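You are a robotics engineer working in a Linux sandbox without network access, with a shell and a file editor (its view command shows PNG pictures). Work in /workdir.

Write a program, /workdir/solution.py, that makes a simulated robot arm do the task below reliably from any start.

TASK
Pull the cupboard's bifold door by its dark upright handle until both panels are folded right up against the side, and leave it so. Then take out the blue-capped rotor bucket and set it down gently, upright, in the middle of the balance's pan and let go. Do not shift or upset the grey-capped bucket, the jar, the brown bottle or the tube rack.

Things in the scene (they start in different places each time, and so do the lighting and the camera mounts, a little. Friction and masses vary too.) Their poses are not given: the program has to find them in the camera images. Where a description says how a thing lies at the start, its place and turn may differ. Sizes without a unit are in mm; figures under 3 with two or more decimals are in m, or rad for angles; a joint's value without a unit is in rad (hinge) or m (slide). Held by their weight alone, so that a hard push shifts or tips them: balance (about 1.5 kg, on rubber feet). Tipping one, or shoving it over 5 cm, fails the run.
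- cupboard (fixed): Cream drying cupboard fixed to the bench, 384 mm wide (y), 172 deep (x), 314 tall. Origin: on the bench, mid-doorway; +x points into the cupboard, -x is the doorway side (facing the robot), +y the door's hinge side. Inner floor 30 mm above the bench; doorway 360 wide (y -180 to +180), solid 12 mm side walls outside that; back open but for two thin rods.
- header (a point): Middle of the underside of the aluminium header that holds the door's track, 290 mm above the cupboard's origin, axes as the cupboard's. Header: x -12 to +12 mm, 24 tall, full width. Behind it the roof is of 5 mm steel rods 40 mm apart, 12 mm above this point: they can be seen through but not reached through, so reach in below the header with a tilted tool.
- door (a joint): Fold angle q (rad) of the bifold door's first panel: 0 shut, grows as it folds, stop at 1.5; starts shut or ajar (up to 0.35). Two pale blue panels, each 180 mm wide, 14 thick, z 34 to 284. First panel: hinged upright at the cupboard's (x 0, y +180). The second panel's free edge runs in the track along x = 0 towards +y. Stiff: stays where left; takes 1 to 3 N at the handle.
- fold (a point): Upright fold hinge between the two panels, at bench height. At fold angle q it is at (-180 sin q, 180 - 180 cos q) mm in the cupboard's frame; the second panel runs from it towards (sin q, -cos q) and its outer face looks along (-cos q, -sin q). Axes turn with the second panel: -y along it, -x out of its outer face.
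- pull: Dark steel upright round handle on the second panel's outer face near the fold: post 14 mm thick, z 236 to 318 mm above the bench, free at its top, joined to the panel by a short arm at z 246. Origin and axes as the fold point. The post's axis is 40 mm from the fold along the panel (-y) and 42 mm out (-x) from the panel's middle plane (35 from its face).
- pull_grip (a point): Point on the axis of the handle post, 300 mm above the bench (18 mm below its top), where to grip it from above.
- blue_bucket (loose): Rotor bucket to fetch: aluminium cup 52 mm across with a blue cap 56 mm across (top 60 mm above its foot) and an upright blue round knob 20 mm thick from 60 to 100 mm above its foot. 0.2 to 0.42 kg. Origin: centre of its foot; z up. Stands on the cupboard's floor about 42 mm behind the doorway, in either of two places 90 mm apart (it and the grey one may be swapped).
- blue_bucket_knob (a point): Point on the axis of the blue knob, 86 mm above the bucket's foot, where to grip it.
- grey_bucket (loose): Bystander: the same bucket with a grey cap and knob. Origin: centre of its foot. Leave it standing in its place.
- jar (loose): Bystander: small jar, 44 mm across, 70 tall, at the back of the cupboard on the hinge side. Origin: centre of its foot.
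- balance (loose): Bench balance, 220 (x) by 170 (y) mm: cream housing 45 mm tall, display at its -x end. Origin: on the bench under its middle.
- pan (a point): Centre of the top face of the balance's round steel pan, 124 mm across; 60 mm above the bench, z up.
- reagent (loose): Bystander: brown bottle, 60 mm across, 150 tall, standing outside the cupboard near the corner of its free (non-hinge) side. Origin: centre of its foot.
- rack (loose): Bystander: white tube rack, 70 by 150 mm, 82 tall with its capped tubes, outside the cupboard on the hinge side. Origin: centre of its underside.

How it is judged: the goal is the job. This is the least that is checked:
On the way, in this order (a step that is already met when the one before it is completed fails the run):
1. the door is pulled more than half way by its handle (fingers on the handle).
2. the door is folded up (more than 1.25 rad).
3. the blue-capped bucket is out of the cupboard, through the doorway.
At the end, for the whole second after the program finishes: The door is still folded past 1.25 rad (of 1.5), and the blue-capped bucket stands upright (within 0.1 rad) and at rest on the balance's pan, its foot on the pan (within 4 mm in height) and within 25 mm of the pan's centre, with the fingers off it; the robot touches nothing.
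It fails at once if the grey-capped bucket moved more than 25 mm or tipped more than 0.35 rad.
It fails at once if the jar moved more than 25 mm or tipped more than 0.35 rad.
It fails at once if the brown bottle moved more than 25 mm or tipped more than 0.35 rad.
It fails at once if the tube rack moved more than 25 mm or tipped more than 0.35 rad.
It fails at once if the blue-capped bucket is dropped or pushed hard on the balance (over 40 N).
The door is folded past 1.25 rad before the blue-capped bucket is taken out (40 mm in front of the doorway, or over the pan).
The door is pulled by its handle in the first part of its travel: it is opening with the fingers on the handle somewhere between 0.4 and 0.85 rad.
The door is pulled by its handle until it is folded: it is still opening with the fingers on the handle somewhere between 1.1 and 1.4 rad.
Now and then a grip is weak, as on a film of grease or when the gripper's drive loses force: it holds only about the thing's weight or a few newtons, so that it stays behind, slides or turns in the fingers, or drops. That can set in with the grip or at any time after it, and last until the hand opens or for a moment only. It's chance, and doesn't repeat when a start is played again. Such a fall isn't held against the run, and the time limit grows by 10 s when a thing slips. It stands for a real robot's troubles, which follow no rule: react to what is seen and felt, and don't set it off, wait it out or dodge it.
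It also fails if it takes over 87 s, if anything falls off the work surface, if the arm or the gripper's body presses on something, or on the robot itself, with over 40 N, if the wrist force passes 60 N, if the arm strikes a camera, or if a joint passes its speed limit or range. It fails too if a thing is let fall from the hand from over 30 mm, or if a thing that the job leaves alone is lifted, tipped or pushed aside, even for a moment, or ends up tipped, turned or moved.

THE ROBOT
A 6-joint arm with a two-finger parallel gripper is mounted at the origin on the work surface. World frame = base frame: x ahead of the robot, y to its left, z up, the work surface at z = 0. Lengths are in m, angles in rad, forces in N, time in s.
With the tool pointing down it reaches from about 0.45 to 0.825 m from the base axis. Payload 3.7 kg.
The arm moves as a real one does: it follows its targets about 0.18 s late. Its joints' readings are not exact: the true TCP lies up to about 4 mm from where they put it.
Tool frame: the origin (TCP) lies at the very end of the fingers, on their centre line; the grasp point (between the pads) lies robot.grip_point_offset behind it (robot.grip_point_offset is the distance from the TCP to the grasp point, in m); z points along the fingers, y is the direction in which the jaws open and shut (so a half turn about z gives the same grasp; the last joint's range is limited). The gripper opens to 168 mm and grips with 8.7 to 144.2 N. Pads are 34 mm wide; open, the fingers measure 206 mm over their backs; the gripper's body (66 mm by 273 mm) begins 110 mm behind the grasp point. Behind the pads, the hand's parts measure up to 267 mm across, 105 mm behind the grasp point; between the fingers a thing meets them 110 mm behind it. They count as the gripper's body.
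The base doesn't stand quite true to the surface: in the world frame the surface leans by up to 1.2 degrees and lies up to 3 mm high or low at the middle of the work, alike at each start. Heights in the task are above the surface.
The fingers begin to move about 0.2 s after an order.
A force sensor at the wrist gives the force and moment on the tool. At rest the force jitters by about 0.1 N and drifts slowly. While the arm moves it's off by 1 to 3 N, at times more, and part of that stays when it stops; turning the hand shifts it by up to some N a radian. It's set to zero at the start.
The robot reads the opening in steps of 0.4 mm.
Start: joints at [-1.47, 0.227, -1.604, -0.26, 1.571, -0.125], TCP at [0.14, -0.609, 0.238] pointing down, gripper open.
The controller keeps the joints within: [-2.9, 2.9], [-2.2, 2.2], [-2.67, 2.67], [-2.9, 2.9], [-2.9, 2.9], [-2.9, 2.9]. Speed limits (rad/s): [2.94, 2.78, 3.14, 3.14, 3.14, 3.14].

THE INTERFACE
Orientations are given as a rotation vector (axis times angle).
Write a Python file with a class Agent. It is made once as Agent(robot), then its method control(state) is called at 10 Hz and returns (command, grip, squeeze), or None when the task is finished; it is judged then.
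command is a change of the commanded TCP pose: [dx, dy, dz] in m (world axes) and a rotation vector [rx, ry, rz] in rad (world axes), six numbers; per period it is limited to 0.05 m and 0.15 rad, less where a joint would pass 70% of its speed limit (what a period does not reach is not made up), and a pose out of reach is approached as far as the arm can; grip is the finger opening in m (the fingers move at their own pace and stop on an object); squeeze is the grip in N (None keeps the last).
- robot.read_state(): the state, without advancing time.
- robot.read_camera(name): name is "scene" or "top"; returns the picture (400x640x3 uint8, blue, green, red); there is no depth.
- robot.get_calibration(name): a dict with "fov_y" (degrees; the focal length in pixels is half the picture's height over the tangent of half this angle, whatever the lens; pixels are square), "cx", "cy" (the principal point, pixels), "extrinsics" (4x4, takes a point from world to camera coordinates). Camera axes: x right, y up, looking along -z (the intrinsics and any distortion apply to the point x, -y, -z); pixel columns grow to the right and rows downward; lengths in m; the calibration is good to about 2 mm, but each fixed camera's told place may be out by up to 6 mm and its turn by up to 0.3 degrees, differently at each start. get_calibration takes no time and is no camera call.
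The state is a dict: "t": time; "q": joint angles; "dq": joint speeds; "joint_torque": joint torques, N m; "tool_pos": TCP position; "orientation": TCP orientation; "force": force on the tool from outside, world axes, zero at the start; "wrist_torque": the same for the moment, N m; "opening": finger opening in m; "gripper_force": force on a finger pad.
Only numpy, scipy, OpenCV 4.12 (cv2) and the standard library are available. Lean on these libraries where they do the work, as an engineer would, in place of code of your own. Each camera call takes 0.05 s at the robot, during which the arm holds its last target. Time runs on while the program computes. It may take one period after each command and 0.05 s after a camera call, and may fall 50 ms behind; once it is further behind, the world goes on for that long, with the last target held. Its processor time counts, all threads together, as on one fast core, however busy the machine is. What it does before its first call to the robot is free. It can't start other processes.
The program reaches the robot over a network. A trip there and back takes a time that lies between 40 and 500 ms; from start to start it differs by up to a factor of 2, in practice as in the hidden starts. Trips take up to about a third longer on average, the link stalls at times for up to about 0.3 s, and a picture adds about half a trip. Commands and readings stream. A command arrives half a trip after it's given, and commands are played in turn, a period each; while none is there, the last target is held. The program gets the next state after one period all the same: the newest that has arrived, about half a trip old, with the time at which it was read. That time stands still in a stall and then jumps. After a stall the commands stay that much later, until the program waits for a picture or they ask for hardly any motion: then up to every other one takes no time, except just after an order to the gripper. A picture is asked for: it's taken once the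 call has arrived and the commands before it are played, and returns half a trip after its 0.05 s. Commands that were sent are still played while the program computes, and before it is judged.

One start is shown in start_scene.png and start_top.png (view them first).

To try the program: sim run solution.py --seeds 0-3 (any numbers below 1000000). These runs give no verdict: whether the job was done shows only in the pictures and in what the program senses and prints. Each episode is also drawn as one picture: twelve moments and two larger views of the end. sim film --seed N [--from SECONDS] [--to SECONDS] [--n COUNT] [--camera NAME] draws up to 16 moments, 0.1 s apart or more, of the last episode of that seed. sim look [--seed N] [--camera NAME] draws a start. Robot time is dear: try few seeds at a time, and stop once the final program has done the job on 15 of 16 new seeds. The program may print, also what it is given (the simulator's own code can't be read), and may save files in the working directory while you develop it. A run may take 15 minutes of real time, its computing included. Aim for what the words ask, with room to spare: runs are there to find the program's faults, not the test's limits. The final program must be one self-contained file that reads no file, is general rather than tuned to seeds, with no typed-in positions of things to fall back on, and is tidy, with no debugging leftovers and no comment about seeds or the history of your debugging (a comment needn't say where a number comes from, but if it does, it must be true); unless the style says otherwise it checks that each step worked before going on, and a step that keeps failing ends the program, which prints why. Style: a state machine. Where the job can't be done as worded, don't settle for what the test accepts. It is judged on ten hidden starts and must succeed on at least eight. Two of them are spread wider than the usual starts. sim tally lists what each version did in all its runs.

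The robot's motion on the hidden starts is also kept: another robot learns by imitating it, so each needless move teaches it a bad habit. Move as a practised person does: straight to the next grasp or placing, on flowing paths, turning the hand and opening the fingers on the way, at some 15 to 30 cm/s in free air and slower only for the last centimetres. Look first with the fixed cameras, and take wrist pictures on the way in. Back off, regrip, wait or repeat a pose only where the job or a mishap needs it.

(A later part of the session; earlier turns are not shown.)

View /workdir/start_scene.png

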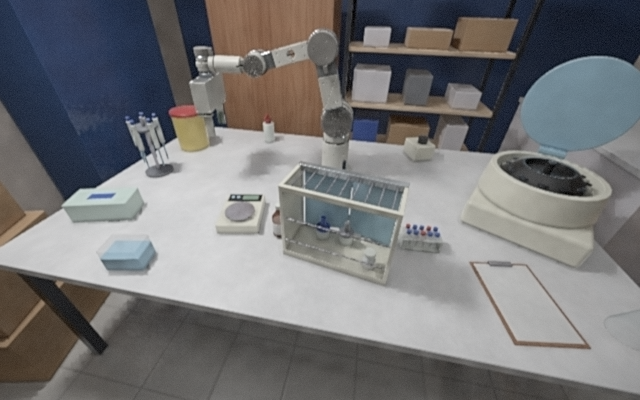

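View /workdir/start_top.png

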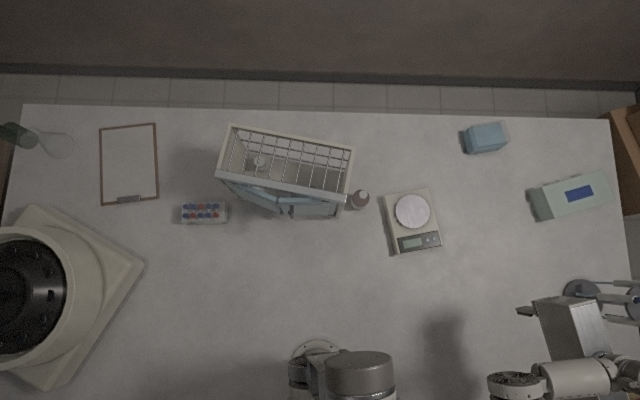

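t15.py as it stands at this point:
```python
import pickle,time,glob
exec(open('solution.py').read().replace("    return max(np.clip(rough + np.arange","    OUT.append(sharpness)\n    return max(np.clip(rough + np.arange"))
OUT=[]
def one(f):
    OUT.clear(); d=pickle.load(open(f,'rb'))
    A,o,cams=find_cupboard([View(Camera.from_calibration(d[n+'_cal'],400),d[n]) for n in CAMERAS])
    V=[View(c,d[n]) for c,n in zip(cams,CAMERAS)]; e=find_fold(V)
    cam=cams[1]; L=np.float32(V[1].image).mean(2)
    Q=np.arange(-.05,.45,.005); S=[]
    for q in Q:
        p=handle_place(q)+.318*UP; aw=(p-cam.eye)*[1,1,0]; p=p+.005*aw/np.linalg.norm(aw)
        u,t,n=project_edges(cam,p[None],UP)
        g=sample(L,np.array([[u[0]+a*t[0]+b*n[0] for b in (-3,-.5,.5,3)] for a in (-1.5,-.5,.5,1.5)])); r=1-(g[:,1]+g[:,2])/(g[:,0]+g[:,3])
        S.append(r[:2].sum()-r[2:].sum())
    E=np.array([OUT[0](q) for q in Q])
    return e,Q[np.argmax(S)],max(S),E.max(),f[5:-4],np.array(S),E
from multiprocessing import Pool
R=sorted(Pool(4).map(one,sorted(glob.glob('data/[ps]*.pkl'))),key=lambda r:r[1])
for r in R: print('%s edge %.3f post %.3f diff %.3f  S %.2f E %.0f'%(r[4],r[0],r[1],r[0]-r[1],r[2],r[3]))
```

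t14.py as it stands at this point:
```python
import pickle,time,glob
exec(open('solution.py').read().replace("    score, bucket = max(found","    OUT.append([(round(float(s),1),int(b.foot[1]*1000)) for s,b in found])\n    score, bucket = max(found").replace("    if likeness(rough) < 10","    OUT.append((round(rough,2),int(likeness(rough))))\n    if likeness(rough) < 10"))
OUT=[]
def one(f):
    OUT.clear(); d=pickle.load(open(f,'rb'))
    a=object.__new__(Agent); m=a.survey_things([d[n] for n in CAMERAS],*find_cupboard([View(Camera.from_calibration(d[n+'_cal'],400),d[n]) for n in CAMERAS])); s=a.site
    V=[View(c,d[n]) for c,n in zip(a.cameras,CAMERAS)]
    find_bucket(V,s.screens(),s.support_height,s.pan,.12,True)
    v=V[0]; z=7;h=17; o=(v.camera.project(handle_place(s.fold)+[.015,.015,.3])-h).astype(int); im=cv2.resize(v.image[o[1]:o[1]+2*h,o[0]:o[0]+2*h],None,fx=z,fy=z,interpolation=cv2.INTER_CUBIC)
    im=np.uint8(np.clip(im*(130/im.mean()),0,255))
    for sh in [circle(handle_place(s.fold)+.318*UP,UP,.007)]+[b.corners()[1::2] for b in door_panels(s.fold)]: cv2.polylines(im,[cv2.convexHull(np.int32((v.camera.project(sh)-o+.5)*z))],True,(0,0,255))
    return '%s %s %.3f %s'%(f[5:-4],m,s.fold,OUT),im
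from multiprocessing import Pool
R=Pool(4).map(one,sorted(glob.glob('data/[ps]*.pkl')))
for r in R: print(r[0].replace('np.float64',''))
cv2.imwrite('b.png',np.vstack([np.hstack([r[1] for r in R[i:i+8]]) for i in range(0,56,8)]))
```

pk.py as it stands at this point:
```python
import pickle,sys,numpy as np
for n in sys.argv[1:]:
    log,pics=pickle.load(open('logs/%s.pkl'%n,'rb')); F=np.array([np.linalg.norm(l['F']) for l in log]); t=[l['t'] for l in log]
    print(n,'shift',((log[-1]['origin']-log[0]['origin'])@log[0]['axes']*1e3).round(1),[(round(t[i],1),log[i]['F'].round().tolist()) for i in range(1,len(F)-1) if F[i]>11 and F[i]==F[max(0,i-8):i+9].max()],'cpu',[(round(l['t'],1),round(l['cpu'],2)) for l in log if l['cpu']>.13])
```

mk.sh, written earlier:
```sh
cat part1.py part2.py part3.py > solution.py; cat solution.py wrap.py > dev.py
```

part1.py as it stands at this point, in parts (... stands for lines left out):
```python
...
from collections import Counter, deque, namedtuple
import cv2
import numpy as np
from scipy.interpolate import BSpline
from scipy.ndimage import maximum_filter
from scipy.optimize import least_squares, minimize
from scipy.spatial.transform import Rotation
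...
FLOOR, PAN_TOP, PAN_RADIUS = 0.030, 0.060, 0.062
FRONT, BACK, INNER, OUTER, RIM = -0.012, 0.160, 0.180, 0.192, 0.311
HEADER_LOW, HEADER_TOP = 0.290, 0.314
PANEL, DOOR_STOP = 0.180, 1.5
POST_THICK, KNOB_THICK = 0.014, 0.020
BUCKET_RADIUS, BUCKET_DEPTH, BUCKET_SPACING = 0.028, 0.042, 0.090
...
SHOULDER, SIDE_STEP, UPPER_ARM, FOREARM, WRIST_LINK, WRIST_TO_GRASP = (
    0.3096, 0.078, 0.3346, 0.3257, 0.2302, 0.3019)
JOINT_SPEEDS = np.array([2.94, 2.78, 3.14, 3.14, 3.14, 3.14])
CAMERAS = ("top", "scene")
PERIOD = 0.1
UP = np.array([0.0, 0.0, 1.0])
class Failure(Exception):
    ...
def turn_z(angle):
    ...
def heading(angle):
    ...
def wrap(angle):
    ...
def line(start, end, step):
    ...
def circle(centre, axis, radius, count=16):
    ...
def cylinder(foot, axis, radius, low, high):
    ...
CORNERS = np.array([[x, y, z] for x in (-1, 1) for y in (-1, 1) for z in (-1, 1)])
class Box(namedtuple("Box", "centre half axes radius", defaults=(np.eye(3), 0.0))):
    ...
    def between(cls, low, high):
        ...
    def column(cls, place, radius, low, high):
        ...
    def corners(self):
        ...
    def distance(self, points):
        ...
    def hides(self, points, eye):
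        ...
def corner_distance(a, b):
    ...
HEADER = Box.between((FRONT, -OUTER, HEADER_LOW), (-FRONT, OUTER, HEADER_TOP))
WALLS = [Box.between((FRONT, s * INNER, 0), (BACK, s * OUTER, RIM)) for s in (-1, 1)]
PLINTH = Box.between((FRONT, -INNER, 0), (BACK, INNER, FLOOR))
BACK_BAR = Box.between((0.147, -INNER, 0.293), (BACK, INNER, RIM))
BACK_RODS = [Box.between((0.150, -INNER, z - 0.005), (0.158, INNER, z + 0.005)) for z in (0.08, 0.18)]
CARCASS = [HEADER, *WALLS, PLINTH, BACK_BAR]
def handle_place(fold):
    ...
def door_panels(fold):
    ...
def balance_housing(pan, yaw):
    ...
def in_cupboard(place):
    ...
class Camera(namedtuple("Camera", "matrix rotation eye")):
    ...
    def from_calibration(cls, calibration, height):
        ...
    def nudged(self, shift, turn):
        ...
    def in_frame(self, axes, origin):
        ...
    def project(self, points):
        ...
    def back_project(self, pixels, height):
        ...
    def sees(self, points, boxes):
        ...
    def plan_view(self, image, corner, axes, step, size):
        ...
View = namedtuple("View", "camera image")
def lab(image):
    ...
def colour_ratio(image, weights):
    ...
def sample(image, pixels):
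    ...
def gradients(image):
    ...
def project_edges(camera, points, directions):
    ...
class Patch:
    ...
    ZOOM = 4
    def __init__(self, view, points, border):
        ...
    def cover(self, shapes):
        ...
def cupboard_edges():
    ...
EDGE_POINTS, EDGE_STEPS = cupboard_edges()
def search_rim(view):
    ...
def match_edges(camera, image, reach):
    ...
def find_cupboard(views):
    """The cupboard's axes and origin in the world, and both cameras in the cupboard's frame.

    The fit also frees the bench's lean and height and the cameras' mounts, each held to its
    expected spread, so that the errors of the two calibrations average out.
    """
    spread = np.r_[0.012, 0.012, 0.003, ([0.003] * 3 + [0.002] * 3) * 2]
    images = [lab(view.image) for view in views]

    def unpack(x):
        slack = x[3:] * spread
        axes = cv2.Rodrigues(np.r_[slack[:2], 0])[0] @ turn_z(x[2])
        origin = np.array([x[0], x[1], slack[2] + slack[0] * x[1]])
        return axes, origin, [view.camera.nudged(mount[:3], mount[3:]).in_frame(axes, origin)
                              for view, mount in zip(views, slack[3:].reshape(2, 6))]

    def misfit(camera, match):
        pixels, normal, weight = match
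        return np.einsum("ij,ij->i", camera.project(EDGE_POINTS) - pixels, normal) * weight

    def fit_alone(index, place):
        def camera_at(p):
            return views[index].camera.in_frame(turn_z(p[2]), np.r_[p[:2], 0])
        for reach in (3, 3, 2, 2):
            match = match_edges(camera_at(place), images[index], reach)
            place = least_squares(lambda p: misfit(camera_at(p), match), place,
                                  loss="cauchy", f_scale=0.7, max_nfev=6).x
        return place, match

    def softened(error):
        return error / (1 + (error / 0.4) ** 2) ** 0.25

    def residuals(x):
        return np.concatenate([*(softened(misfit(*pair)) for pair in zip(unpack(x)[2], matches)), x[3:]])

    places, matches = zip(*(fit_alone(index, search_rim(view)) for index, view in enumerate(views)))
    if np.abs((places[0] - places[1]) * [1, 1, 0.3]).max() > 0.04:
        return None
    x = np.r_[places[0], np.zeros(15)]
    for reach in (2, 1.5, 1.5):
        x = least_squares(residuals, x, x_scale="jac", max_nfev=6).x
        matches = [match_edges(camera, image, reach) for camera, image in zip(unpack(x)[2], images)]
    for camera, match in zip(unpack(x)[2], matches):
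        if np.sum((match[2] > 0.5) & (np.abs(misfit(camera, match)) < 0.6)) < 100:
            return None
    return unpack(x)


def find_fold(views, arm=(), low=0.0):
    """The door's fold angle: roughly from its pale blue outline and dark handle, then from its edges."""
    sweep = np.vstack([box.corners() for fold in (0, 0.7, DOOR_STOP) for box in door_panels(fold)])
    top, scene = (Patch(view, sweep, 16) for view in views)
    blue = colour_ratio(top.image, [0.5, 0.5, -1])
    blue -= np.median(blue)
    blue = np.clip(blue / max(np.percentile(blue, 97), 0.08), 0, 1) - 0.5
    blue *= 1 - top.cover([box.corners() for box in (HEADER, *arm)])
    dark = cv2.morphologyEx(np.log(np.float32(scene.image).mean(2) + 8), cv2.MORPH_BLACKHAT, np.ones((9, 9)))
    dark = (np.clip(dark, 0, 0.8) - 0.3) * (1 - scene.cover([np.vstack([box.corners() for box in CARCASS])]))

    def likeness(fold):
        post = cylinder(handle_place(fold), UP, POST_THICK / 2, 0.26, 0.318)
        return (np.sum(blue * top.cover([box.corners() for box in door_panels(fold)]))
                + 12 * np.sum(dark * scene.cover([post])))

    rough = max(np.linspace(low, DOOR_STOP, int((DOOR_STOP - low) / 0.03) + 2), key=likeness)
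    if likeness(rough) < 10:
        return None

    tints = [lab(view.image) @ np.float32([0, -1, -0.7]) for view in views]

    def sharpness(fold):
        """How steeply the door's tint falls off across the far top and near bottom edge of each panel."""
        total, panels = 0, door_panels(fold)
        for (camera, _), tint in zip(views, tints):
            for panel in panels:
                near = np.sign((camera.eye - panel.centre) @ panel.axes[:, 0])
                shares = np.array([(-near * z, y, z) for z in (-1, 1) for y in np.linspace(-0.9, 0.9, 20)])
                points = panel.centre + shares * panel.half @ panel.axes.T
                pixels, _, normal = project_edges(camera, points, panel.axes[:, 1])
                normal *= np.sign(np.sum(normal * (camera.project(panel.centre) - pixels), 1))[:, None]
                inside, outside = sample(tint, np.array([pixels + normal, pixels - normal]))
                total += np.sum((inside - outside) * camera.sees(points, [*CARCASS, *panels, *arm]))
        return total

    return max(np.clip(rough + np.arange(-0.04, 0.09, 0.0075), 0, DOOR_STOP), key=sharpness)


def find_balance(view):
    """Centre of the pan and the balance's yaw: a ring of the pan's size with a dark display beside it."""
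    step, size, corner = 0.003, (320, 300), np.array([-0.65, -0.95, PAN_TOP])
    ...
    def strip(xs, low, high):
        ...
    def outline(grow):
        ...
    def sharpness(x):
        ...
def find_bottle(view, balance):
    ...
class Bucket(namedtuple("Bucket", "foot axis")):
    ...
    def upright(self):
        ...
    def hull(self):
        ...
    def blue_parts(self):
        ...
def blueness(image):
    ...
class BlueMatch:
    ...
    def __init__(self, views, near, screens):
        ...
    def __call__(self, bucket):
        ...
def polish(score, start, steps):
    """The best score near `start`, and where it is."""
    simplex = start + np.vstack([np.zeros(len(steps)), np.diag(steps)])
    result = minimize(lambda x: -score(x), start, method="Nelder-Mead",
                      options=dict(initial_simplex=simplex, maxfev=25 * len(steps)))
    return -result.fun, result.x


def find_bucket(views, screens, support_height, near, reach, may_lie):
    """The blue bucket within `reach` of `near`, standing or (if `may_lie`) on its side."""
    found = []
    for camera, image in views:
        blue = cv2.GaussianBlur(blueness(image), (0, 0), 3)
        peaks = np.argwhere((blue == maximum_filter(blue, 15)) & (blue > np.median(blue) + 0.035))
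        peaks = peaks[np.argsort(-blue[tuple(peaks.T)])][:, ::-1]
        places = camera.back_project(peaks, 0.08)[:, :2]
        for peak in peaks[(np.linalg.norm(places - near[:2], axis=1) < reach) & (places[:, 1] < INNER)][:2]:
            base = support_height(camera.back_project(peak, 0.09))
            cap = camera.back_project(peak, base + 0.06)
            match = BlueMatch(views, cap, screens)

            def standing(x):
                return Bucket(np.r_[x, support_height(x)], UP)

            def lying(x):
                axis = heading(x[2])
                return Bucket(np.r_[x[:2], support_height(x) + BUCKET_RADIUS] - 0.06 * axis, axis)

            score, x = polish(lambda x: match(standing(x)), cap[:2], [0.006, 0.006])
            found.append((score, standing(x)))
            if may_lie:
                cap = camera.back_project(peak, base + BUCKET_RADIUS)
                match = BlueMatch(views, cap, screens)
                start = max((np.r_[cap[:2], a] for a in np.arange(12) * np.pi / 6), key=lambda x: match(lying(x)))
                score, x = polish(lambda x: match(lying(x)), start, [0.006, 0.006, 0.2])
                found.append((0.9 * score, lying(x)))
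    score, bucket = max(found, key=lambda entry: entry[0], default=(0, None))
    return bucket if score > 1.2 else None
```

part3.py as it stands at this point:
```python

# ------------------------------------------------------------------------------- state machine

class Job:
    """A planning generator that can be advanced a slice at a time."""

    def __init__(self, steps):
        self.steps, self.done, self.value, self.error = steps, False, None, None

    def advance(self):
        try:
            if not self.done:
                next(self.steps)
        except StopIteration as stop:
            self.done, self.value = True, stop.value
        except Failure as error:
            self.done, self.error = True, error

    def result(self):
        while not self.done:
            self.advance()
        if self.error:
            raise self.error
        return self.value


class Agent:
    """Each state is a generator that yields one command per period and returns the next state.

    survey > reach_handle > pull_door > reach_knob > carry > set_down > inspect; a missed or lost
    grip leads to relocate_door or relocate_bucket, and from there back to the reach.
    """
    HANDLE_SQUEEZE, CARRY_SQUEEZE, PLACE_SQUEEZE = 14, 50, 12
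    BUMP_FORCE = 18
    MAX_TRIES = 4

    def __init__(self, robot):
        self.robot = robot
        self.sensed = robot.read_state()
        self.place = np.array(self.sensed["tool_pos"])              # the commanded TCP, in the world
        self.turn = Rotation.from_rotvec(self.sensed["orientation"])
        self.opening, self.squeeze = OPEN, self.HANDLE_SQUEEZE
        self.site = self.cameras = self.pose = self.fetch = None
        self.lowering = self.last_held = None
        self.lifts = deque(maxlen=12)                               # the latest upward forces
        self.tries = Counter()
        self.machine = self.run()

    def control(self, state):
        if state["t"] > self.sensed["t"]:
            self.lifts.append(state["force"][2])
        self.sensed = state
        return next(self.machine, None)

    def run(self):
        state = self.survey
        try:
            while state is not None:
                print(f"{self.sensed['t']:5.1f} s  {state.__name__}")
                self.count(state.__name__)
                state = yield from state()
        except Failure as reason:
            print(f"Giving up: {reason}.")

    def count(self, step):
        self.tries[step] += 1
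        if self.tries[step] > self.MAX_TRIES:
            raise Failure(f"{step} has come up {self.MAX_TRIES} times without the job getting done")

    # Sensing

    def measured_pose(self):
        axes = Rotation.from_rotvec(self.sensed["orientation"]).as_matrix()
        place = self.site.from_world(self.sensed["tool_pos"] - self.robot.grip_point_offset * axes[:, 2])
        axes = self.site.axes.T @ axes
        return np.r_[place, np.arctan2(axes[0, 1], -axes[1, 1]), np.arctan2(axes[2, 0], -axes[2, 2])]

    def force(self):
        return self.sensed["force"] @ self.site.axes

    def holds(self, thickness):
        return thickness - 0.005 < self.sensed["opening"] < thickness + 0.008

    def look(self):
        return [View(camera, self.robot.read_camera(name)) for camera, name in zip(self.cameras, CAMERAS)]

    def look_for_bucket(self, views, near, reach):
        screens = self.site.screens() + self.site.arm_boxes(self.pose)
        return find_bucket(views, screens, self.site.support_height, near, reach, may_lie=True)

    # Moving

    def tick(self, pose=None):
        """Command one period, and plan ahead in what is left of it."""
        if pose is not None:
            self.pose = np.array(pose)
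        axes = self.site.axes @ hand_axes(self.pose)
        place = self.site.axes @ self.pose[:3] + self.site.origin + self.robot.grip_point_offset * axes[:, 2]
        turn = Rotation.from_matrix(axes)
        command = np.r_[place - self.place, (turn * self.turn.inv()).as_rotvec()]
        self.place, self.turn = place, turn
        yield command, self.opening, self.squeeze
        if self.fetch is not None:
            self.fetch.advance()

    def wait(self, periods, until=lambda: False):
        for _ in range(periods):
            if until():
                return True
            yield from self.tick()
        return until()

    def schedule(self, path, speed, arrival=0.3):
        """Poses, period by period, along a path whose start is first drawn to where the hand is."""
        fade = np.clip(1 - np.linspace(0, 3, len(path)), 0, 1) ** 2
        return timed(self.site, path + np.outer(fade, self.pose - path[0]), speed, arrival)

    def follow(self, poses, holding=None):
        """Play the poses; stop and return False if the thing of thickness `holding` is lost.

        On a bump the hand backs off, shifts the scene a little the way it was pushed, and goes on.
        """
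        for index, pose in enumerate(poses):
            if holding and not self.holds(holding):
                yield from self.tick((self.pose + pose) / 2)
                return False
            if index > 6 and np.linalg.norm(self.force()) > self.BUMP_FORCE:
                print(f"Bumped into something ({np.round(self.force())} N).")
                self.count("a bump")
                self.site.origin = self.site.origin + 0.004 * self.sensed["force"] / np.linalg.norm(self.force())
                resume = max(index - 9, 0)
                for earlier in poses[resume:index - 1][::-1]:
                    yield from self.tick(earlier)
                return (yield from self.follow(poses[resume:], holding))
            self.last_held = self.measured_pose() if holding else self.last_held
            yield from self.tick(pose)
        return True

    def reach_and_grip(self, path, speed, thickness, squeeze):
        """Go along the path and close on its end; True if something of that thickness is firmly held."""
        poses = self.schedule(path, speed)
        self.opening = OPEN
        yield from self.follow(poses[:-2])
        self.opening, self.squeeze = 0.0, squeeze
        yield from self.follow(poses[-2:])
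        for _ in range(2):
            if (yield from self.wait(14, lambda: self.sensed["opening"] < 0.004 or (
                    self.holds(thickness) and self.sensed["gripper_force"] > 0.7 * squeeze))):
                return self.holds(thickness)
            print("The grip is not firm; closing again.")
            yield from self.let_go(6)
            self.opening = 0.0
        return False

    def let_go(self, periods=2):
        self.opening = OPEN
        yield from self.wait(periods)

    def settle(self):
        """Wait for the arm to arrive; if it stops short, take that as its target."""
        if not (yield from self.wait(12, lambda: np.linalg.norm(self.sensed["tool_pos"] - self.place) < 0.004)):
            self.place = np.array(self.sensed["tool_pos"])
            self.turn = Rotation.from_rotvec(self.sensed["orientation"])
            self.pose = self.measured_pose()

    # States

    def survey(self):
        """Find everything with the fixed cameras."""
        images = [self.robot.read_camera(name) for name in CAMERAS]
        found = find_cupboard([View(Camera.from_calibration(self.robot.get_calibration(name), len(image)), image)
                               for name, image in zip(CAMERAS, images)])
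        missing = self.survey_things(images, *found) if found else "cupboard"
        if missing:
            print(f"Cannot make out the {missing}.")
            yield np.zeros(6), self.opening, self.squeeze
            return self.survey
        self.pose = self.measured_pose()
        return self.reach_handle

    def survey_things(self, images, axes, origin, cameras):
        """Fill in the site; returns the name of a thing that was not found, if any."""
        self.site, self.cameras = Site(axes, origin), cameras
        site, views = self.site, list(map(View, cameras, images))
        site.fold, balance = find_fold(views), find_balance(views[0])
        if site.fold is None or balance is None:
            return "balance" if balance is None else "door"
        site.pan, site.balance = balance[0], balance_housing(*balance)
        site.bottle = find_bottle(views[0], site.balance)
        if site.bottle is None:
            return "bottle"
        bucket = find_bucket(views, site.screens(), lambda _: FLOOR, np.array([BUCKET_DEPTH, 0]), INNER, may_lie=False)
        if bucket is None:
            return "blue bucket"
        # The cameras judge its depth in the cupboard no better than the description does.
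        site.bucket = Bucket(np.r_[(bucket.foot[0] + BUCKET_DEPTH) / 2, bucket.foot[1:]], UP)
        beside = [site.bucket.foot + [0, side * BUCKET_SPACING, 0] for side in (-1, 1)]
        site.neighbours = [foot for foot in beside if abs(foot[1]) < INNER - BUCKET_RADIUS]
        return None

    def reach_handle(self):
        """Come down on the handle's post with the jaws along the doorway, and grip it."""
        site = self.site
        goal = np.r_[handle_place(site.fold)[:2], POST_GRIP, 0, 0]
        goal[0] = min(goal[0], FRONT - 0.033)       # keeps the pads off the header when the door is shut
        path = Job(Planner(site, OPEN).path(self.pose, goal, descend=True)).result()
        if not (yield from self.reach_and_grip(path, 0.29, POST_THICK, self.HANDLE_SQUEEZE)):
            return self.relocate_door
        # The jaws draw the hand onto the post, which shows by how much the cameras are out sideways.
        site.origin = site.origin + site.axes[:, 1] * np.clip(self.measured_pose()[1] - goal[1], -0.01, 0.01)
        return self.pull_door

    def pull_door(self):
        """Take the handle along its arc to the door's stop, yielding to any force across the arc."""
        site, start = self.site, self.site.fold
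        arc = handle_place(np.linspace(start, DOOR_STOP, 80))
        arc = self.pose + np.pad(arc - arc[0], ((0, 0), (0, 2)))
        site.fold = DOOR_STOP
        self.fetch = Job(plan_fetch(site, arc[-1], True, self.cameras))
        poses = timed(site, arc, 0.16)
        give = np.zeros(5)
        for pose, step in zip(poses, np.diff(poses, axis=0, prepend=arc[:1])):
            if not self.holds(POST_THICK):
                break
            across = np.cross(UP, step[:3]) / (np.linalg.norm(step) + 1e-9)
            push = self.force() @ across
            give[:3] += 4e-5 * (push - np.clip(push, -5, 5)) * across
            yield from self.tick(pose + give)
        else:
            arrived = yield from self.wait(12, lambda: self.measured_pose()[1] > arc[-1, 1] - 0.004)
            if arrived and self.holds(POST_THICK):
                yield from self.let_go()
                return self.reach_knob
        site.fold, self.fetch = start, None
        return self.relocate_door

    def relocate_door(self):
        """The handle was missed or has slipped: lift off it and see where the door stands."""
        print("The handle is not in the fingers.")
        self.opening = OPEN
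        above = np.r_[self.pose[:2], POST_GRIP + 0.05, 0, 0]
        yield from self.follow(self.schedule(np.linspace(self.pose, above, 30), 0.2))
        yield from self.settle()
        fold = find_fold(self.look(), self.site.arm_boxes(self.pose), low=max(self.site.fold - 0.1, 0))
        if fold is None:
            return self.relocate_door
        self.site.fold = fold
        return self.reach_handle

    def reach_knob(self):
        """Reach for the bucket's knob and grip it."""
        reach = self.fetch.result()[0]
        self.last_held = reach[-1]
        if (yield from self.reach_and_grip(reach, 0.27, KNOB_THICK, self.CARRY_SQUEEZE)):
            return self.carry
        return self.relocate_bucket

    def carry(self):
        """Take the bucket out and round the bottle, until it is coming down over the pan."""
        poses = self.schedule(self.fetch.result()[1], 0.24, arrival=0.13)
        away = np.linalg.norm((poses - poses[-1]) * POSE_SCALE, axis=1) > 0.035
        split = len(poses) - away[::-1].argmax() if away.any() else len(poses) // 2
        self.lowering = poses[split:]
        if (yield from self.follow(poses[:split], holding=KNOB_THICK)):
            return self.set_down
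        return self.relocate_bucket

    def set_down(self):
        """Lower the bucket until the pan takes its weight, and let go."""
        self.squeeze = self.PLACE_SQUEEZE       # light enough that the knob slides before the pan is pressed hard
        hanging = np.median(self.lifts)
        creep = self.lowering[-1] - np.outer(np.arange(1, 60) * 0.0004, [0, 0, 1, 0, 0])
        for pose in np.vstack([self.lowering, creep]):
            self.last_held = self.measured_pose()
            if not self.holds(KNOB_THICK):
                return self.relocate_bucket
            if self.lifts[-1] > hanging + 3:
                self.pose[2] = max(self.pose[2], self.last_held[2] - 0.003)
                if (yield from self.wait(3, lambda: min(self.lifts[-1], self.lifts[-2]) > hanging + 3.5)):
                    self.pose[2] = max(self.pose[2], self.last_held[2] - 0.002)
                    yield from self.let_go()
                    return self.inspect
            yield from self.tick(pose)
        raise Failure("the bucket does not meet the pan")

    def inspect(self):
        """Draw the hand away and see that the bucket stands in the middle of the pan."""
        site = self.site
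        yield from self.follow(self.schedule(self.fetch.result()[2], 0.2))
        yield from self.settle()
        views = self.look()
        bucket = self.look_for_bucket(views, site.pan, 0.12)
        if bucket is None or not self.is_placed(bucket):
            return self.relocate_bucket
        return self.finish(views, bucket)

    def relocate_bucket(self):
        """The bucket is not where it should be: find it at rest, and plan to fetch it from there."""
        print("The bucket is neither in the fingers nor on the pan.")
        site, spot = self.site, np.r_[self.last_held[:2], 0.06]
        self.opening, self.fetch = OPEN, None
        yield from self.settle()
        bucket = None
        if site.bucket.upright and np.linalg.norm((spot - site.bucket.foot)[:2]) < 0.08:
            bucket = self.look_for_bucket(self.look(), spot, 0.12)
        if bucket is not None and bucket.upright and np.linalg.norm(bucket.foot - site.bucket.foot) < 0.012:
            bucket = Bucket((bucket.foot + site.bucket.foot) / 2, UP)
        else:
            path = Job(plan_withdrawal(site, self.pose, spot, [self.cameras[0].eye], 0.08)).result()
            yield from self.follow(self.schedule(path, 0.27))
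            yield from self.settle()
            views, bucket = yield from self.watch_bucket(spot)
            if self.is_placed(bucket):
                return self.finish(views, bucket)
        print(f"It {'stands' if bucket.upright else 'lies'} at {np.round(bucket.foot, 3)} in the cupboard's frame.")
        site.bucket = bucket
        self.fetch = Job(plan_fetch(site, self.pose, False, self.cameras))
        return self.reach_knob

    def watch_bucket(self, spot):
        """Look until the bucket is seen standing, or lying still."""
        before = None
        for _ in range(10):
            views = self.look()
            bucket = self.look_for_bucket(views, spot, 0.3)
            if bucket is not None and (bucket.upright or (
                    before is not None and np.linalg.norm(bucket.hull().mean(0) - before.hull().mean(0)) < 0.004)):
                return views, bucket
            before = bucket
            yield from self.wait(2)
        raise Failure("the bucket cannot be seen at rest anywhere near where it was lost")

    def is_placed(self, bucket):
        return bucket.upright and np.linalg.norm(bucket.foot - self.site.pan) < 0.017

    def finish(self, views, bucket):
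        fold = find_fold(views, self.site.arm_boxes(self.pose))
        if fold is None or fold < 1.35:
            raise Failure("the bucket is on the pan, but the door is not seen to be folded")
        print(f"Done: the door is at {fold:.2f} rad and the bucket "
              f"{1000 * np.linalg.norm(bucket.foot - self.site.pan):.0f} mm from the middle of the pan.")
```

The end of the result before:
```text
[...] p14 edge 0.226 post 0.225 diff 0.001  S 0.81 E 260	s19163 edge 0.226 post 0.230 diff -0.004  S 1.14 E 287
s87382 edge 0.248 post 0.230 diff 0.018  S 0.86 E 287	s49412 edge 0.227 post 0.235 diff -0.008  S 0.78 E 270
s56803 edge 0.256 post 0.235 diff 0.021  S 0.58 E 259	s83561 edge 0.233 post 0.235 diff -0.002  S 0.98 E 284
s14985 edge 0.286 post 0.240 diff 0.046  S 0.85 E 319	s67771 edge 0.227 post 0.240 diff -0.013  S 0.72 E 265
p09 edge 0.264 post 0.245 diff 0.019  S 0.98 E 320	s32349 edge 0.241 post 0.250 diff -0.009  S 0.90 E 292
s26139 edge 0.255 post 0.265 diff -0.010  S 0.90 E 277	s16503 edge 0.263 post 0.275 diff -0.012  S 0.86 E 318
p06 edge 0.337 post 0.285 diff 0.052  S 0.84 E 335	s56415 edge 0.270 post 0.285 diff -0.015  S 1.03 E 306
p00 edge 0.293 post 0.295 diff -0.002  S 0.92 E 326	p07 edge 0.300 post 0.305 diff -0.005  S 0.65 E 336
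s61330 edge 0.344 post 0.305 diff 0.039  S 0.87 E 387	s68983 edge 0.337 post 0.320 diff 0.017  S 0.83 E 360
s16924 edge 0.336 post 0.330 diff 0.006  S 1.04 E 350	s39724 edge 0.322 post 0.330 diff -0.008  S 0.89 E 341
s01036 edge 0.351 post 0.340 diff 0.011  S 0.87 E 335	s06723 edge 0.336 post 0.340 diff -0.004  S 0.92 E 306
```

```bash
cd /workdir; python3 - <<'EOF'
s=open('part1.py').read()
s=s.replace('''for view in views]

    def sharpness(fold):
        """How steeply the door's tint''','''for view in views]
    frame = [box._replace(half=box.half + 0.005) for box in (HEADER, *WALLS, BACK_BAR)]
    grey = np.float32(views[1].image).mean(2) + 4

    def post_tip(fold):
        """How clearly a dark stripe ends where the scene camera should see the top of the post."""
        tip, up, side = project_edges(scene.camera, handle_place(fold)[None] + 0.320 * UP, UP)
        rows = sample(grey, tip + np.multiply.outer([-1.5, -0.5, 0.5, 1.5], up) + np.outer([-3, -0.5, 0.5, 3], side))
        stripe = 1 - (rows[:, 1] + rows[:, 2]) / (rows[:, 0] + rows[:, 3])
        return stripe @ [1, 1, -1, -1]

    def sharpness(fold):
        """How steeply the door's tint''')
s=s.replace("[*CARCASS, *panels, *arm]","[*frame, *panels, *arm]")
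s=s.replace("    return max(np.clip(rough + np.arange(-0.04, 0.09, 0.0075), 0, DOOR_STOP), key=sharpness)","    return max(np.clip(rough + np.arange(-0.04, 0.11, 0.008), 0, DOOR_STOP),\n               key=lambda fold: sharpness(fold) + 80 * post_tip(fold))")
open('part1.py','w').write(s)
EOF
sh mk.sh; OMP_NUM_THREADS=1 python3 t15.py | cut -c1-42| paste - - -;  OMP_NUM_THREADS=1 python3 t14.py >/dev/null
```

View /workdir/b.png

```text
s08554 edge 0.000 post -0.045 diff 0.045  	s31917 edge 0.016 post -0.005 diff 0.021  	s13466 edge 0.032 post 0.005 diff 0.027  S
p03 edge 0.037 post 0.025 diff 0.012  S 1.	p11 edge 0.032 post 0.035 diff -0.003  S 1	s44084 edge 0.045 post 0.035 diff 0.010  S
s40104 edge 0.045 post 0.040 diff 0.005  S	s48810 edge 0.053 post 0.040 diff 0.013  S	s72659 edge 0.053 post 0.040 diff 0.013  S
p05 edge 0.040 post 0.050 diff -0.010  S 1	p13 edge 0.067 post 0.060 diff 0.007  S 1.	s16361 edge 0.075 post 0.075 diff -0.000  
s37954 edge 0.083 post 0.075 diff 0.008  S	p01 edge 0.104 post 0.085 diff 0.019  S 1.	s16710 edge 0.083 post 0.095 diff -0.012  
s65390 edge 0.104 post 0.095 diff 0.009  S	s22632 edge 0.155 post 0.110 diff 0.045  S	s96285 edge 0.139 post 0.110 diff 0.029  S
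p12 edge 0.134 post 0.125 diff 0.009  S 0.	p08 edge 0.144 post 0.140 diff 0.004  S 0.	s94254 edge 0.184 post 0.165 diff 0.019  S
p04 edge 0.216 post 0.170 diff 0.046  S 0.	s22534 edge 0.198 post 0.170 diff 0.028  S	s99713 edge 0.190 post 0.175 diff 0.015  S
s66503 edge 0.190 post 0.180 diff 0.010  S	s71677 edge 0.211 post 0.180 diff 0.031  S	p10 edge 0.187 post 0.185 diff 0.002  S 0.
p15 edge 0.216 post 0.190 diff 0.026  S 1.	p02 edge 0.222 post 0.200 diff 0.022  S 0.	s23654 edge 0.222 post 0.205 diff 0.017  S
s99522 edge 0.232 post 0.205 diff 0.027  S	s35562 edge 0.211 post 0.210 diff 0.001  S	s27771 edge 0.216 post 0.215 diff 0.001  S
s55927 edge 0.219 post 0.220 diff -0.001  	p14 edge 0.232 post 0.225 diff 0.007  S 0.	s19163 edge 0.230 post 0.230 diff -0.000  
s87382 edge 0.246 post 0.230 diff 0.016  S	s49412 edge 0.235 post 0.235 diff 0.000  S	s56803 edge 0.254 post 0.235 diff 0.019  S
s83561 edge 0.230 post 0.235 diff -0.005  	s14985 edge 0.278 post 0.240 diff 0.038  S	s67771 edge 0.227 post 0.240 diff -0.013  
p09 edge 0.272 post 0.245 diff 0.027  S 0.	s32349 edge 0.254 post 0.250 diff 0.004  S	s26139 edge 0.259 post 0.265 diff -0.006  
s16503 edge 0.275 post 0.275 diff 0.000  S	p06 edge 0.342 post 0.285 diff 0.057  S 0.	s56415 edge 0.275 post 0.285 diff -0.010  
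p00 edge 0.283 post 0.295 diff -0.012  S 0	p07 edge 0.305 post 0.305 diff -0.000  S 0	s61330 edge 0.342 post 0.305 diff 0.037  S
s68983 edge 0.326 post 0.320 diff 0.006  S	s16924 edge 0.348 post 0.330 diff 0.018  S	s39724 edge 0.321 post 0.330 diff -0.009  
s01036 edge 0.348 post 0.340 diff 0.008  S	s06723 edge 0.348 post 0.340 diff 0.008  S
```

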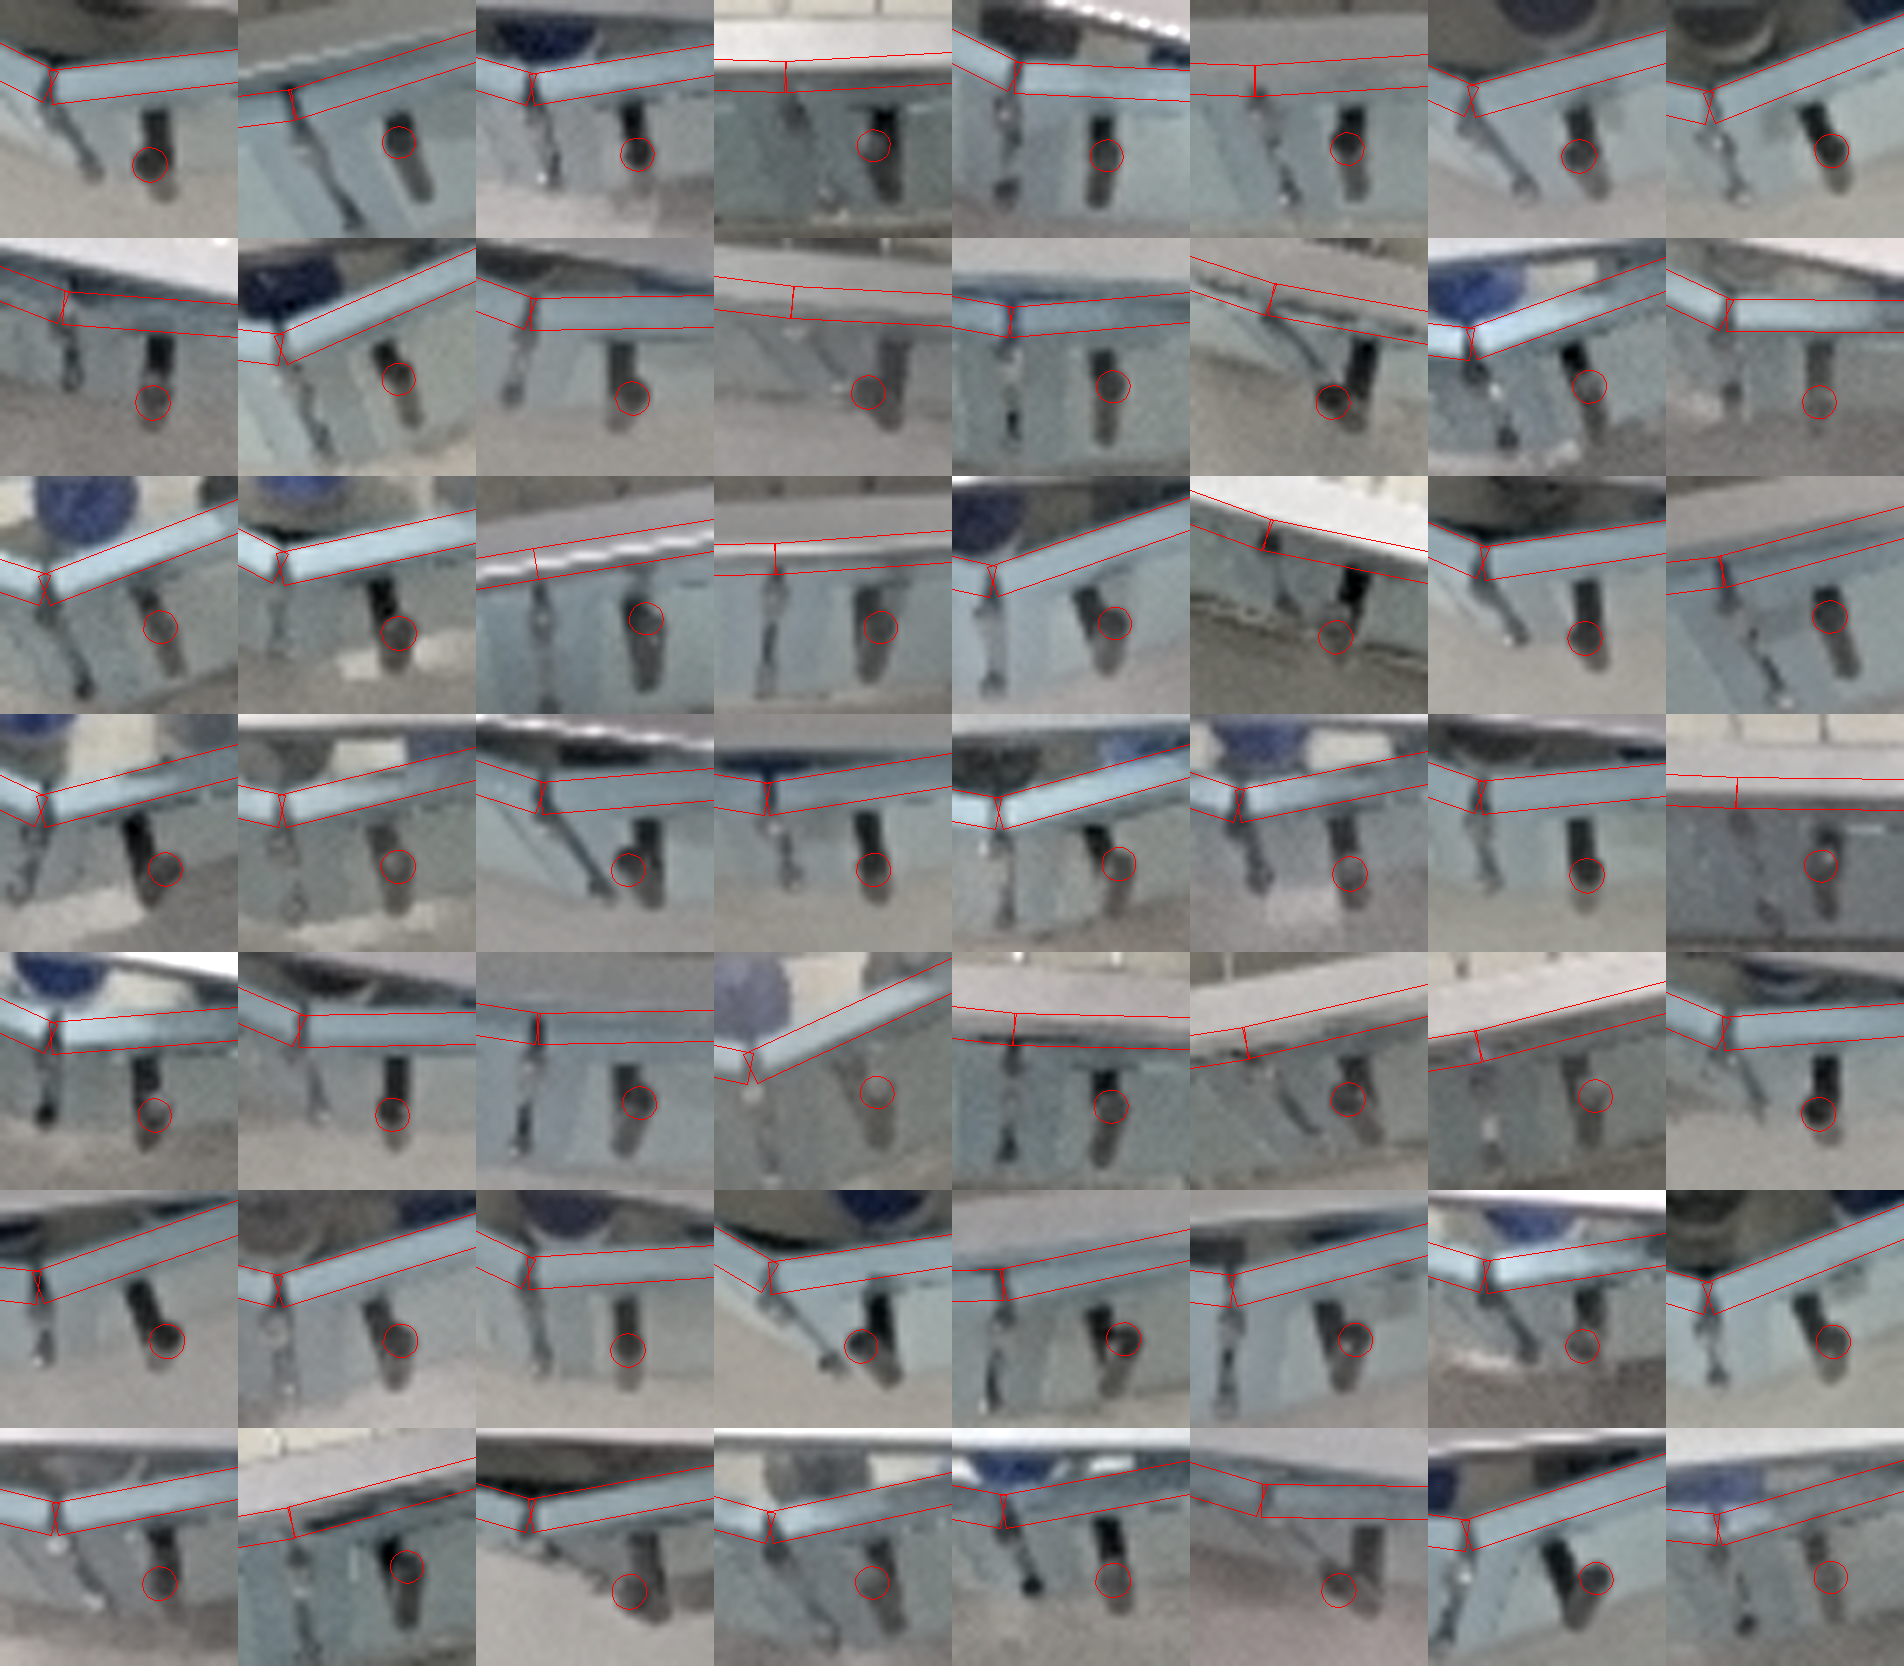

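```bash
cd /workdir; python3 - <<'EOF'
s=open('part1.py').read()
s=s.replace("near, reach, may_lie):","near, reach, least_score, may_lie):").replace("if score > 1.2 else","if score > least_score else")
open('part1.py','w').write(s)
s=open('part3.py').read()
s=s.replace("def look_for_bucket(self, views, near, reach):","def look_for_bucket(self, views, near, reach, least_score):").replace("near, reach, may_lie=True","near, reach, least_score, may_lie=True")
s=s.replace("np.array([BUCKET_DEPTH, 0]), INNER, may_lie=False)","np.array([BUCKET_DEPTH, 0]), INNER,\n                             least_score=1.5, may_lie=False)")
s=s.replace("site.pan, 0.12)","site.pan, 0.12, least_score=1.5)").replace("spot, 0.12)","spot, 0.12, least_score=3)").replace("spot, 0.3)","spot, 0.3, least_score=5)")
open('part3.py','w').write(s)
EOF
cat > pk.py <<'EOF'
import pickle,sys,re,numpy as np
txt=open(sys.argv[1]).read()
for blk in re.split(r'(?m)^(?=seed \d+: )',txt)[1:]:
    L=[l.strip() for l in blk.split('\n') if l.strip() and 'drawn' not in l and not l.endswith(' run')]
    print(L[0],re.search(r'\{.*\}',L[1]).group(0)); print('   ',' | '.join(re.sub(r' s  ',' ',l) for l in L[3:]))
    m=re.search(r'logs/\d+.pkl',blk)
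    if not m: continue
    try: log,pics=pickle.load(open(m.group(0),'rb'))
    except Exception: continue
    F=np.array([np.linalg.norm(l['F']) for l in log]); t=[l['t'] for l in log]
    g=[l for l in log if l['gripper_force']>40 and l['sq']==50]; c=[l for l in log if l['sq']==12 and l['F'][2]>4 and l['gripper_force']>5]
    weak=[(round(l['t'],1),round(l['gripper_force'],1)) for l in log if l['grip']==0 and .012<l['opening']<.0205 and l['gripper_force']<9]
    print('    shift %.1f'%((log[-1]['origin']-log[0]['origin'])@log[0]['axes']*1e3)[1],'contact dz %.1f'%((c[-1]['meas'][2]-g[0]['meas'][2]-.03)*1e3) if g and c else '',[(round(t[i],1),log[i]['F'].round().astype(int).tolist()) for i in range(1,len(F)-1) if F[i]>13 and F[i]==F[max(0,i-8):i+9].max()],'cpu',[(round(l['t'],1),round(l['cpu'],2)) for l in log if l['cpu']>.15],'weak',weak[:6])
EOF
sh mk.sh; sim run dev.py --seeds 16-23 > o.txt; python3 pk.py o.txt
```

```text
seed 16: ran (20.92 s, 0.76 s of it while the program computed) {'wrist_N': 11.72, 'joint_speed': 0.5}
    logs/49412.pkl | 0.0 survey | 0.0 reach_handle | 5.4 pull_door | 7.6 reach_knob | 11.4 carry | 15.6 set_down | 17.6 inspect | Done: the door is at 1.50 rad and the bucket 1 mm from the middle of the pan.
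    shift -0.6 contact dz 2.1 [] cpu [(0.0, 1.06), (18.7, 0.29)] weak [(5.3, 0.0), (11.3, 0.4)]
seed 17: ran (19.3 s, 0.8 s of it while the program computed) {'wrist_N': 13.03, 'joint_speed': 0.48}
    logs/37954.pkl | 0.0 survey | 0.0 reach_handle | 5.3 pull_door | 7.8 reach_knob | 11.1 carry | 13.5 set_down | 15.8 inspect | Done: the door is at 1.50 rad and the bucket 2 mm from the middle of the pan.
    shift -3.0 contact dz 1.1 [(5.2, [3, -20, 2])] cpu [(0.0, 1.1), (17.2, 0.23)] weak []
seed 18: ran (19.75 s, 0.81 s of it while the program computed) {'wrist_N': 28.99, 'joint_speed': 0.49}
    logs/61330.pkl | 0.0 survey | 0.0 reach_handle | 5.8 pull_door | 8.1 reach_knob | 11.6 carry | 14.6 set_down | 16.6 inspect | Done: the door is at 1.49 rad and the bucket 3 mm from the middle of the pan.
    shift -4.5 contact dz 1.2 [(5.8, [-9, -32, 16])] cpu [(0.0, 1.06), (17.7, 0.31)] weak []
seed 19: ran (21.53 s, 0.86 s of it while the program computed) {'wrist_N': 36.3, 'joint_speed': 0.49}
    logs/96285.pkl | 0.0 survey | 0.0 reach_handle | 5.8 pull_door | 8.3 reach_knob | 12.1 carry | 15.9 set_down | 18.0 inspect | Done: the door is at 1.50 rad and the bucket 4 mm from the middle of the pan.
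    shift -1.5 contact dz 1.6 [(5.8, [0, -21, 8]), (6.8, [-21, -25, 13])] cpu [(0.0, 0.87), (19.2, 0.23)] weak []
seed 20: ran (20.54 s, 0.76 s of it while the program computed) {'wrist_N': 11.95, 'joint_speed': 0.5}
    logs/22632.pkl | 0.0 survey | 0.0 reach_handle | 5.5 pull_door | 7.8 reach_knob | 11.6 carry | 14.8 set_down | 17.3 inspect | Done: the door is at 1.50 rad and the bucket 3 mm from the middle of the pan.
    shift 2.4 contact dz -0.1 [] cpu [(0.0, 1.09), (18.4, 0.3)] weak [(5.4, 0.1), (11.5, 1.0)]
seed 21: ran (18.41 s, 0.67 s of it while the program computed) {'wrist_N': 11.29, 'joint_speed': 0.49}
    logs/19163.pkl | 0.0 survey | 0.0 reach_handle | 5.2 pull_door | 7.4 reach_knob | 10.8 carry | 13.2 set_down | 15.4 inspect | Done: the door is at 1.50 rad and the bucket 3 mm from the middle of the pan.
    shift -2.5 contact dz 1.3 [(5.1, [-2, -18, 3])] cpu [(0.0, 0.91), (16.4, 0.18)] weak [(5.1, 8.0)]
seed 22: ran (20.57 s, 0.62 s of it while the program computed) {'wrist_N': 17.17, 'joint_speed': 0.49}
    logs/94254.pkl | 0.0 survey | 0.0 reach_handle | 5.3 pull_door | 7.7 reach_knob | 11.5 carry | 15.1 set_down | 17.4 inspect | Done: the door is at 1.50 rad and the bucket 5 mm from the middle of the pan.
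    shift -1.3 contact dz 0.5 [(5.9, [6, -7, 16])] cpu [(0.0, 0.89), (18.5, 0.22)] weak [(5.2, 0.0)]
seed 23: ran (21.01 s, 1.35 s of it while the program computed) {'wrist_N': 12.52, 'joint_speed': 0.49}
    logs/32349.pkl | 0.0 survey | 0.0 reach_handle | 5.7 pull_door | 8.1 reach_knob | 11.8 carry | 14.9 set_down | 17.4 inspect | Done: the door is at 1.50 rad and the bucket 3 mm from the middle of the pan.
    shift -0.0 contact dz 0.8 [] cpu [(0.0, 1.23), (18.6, 0.33)] weak []
```

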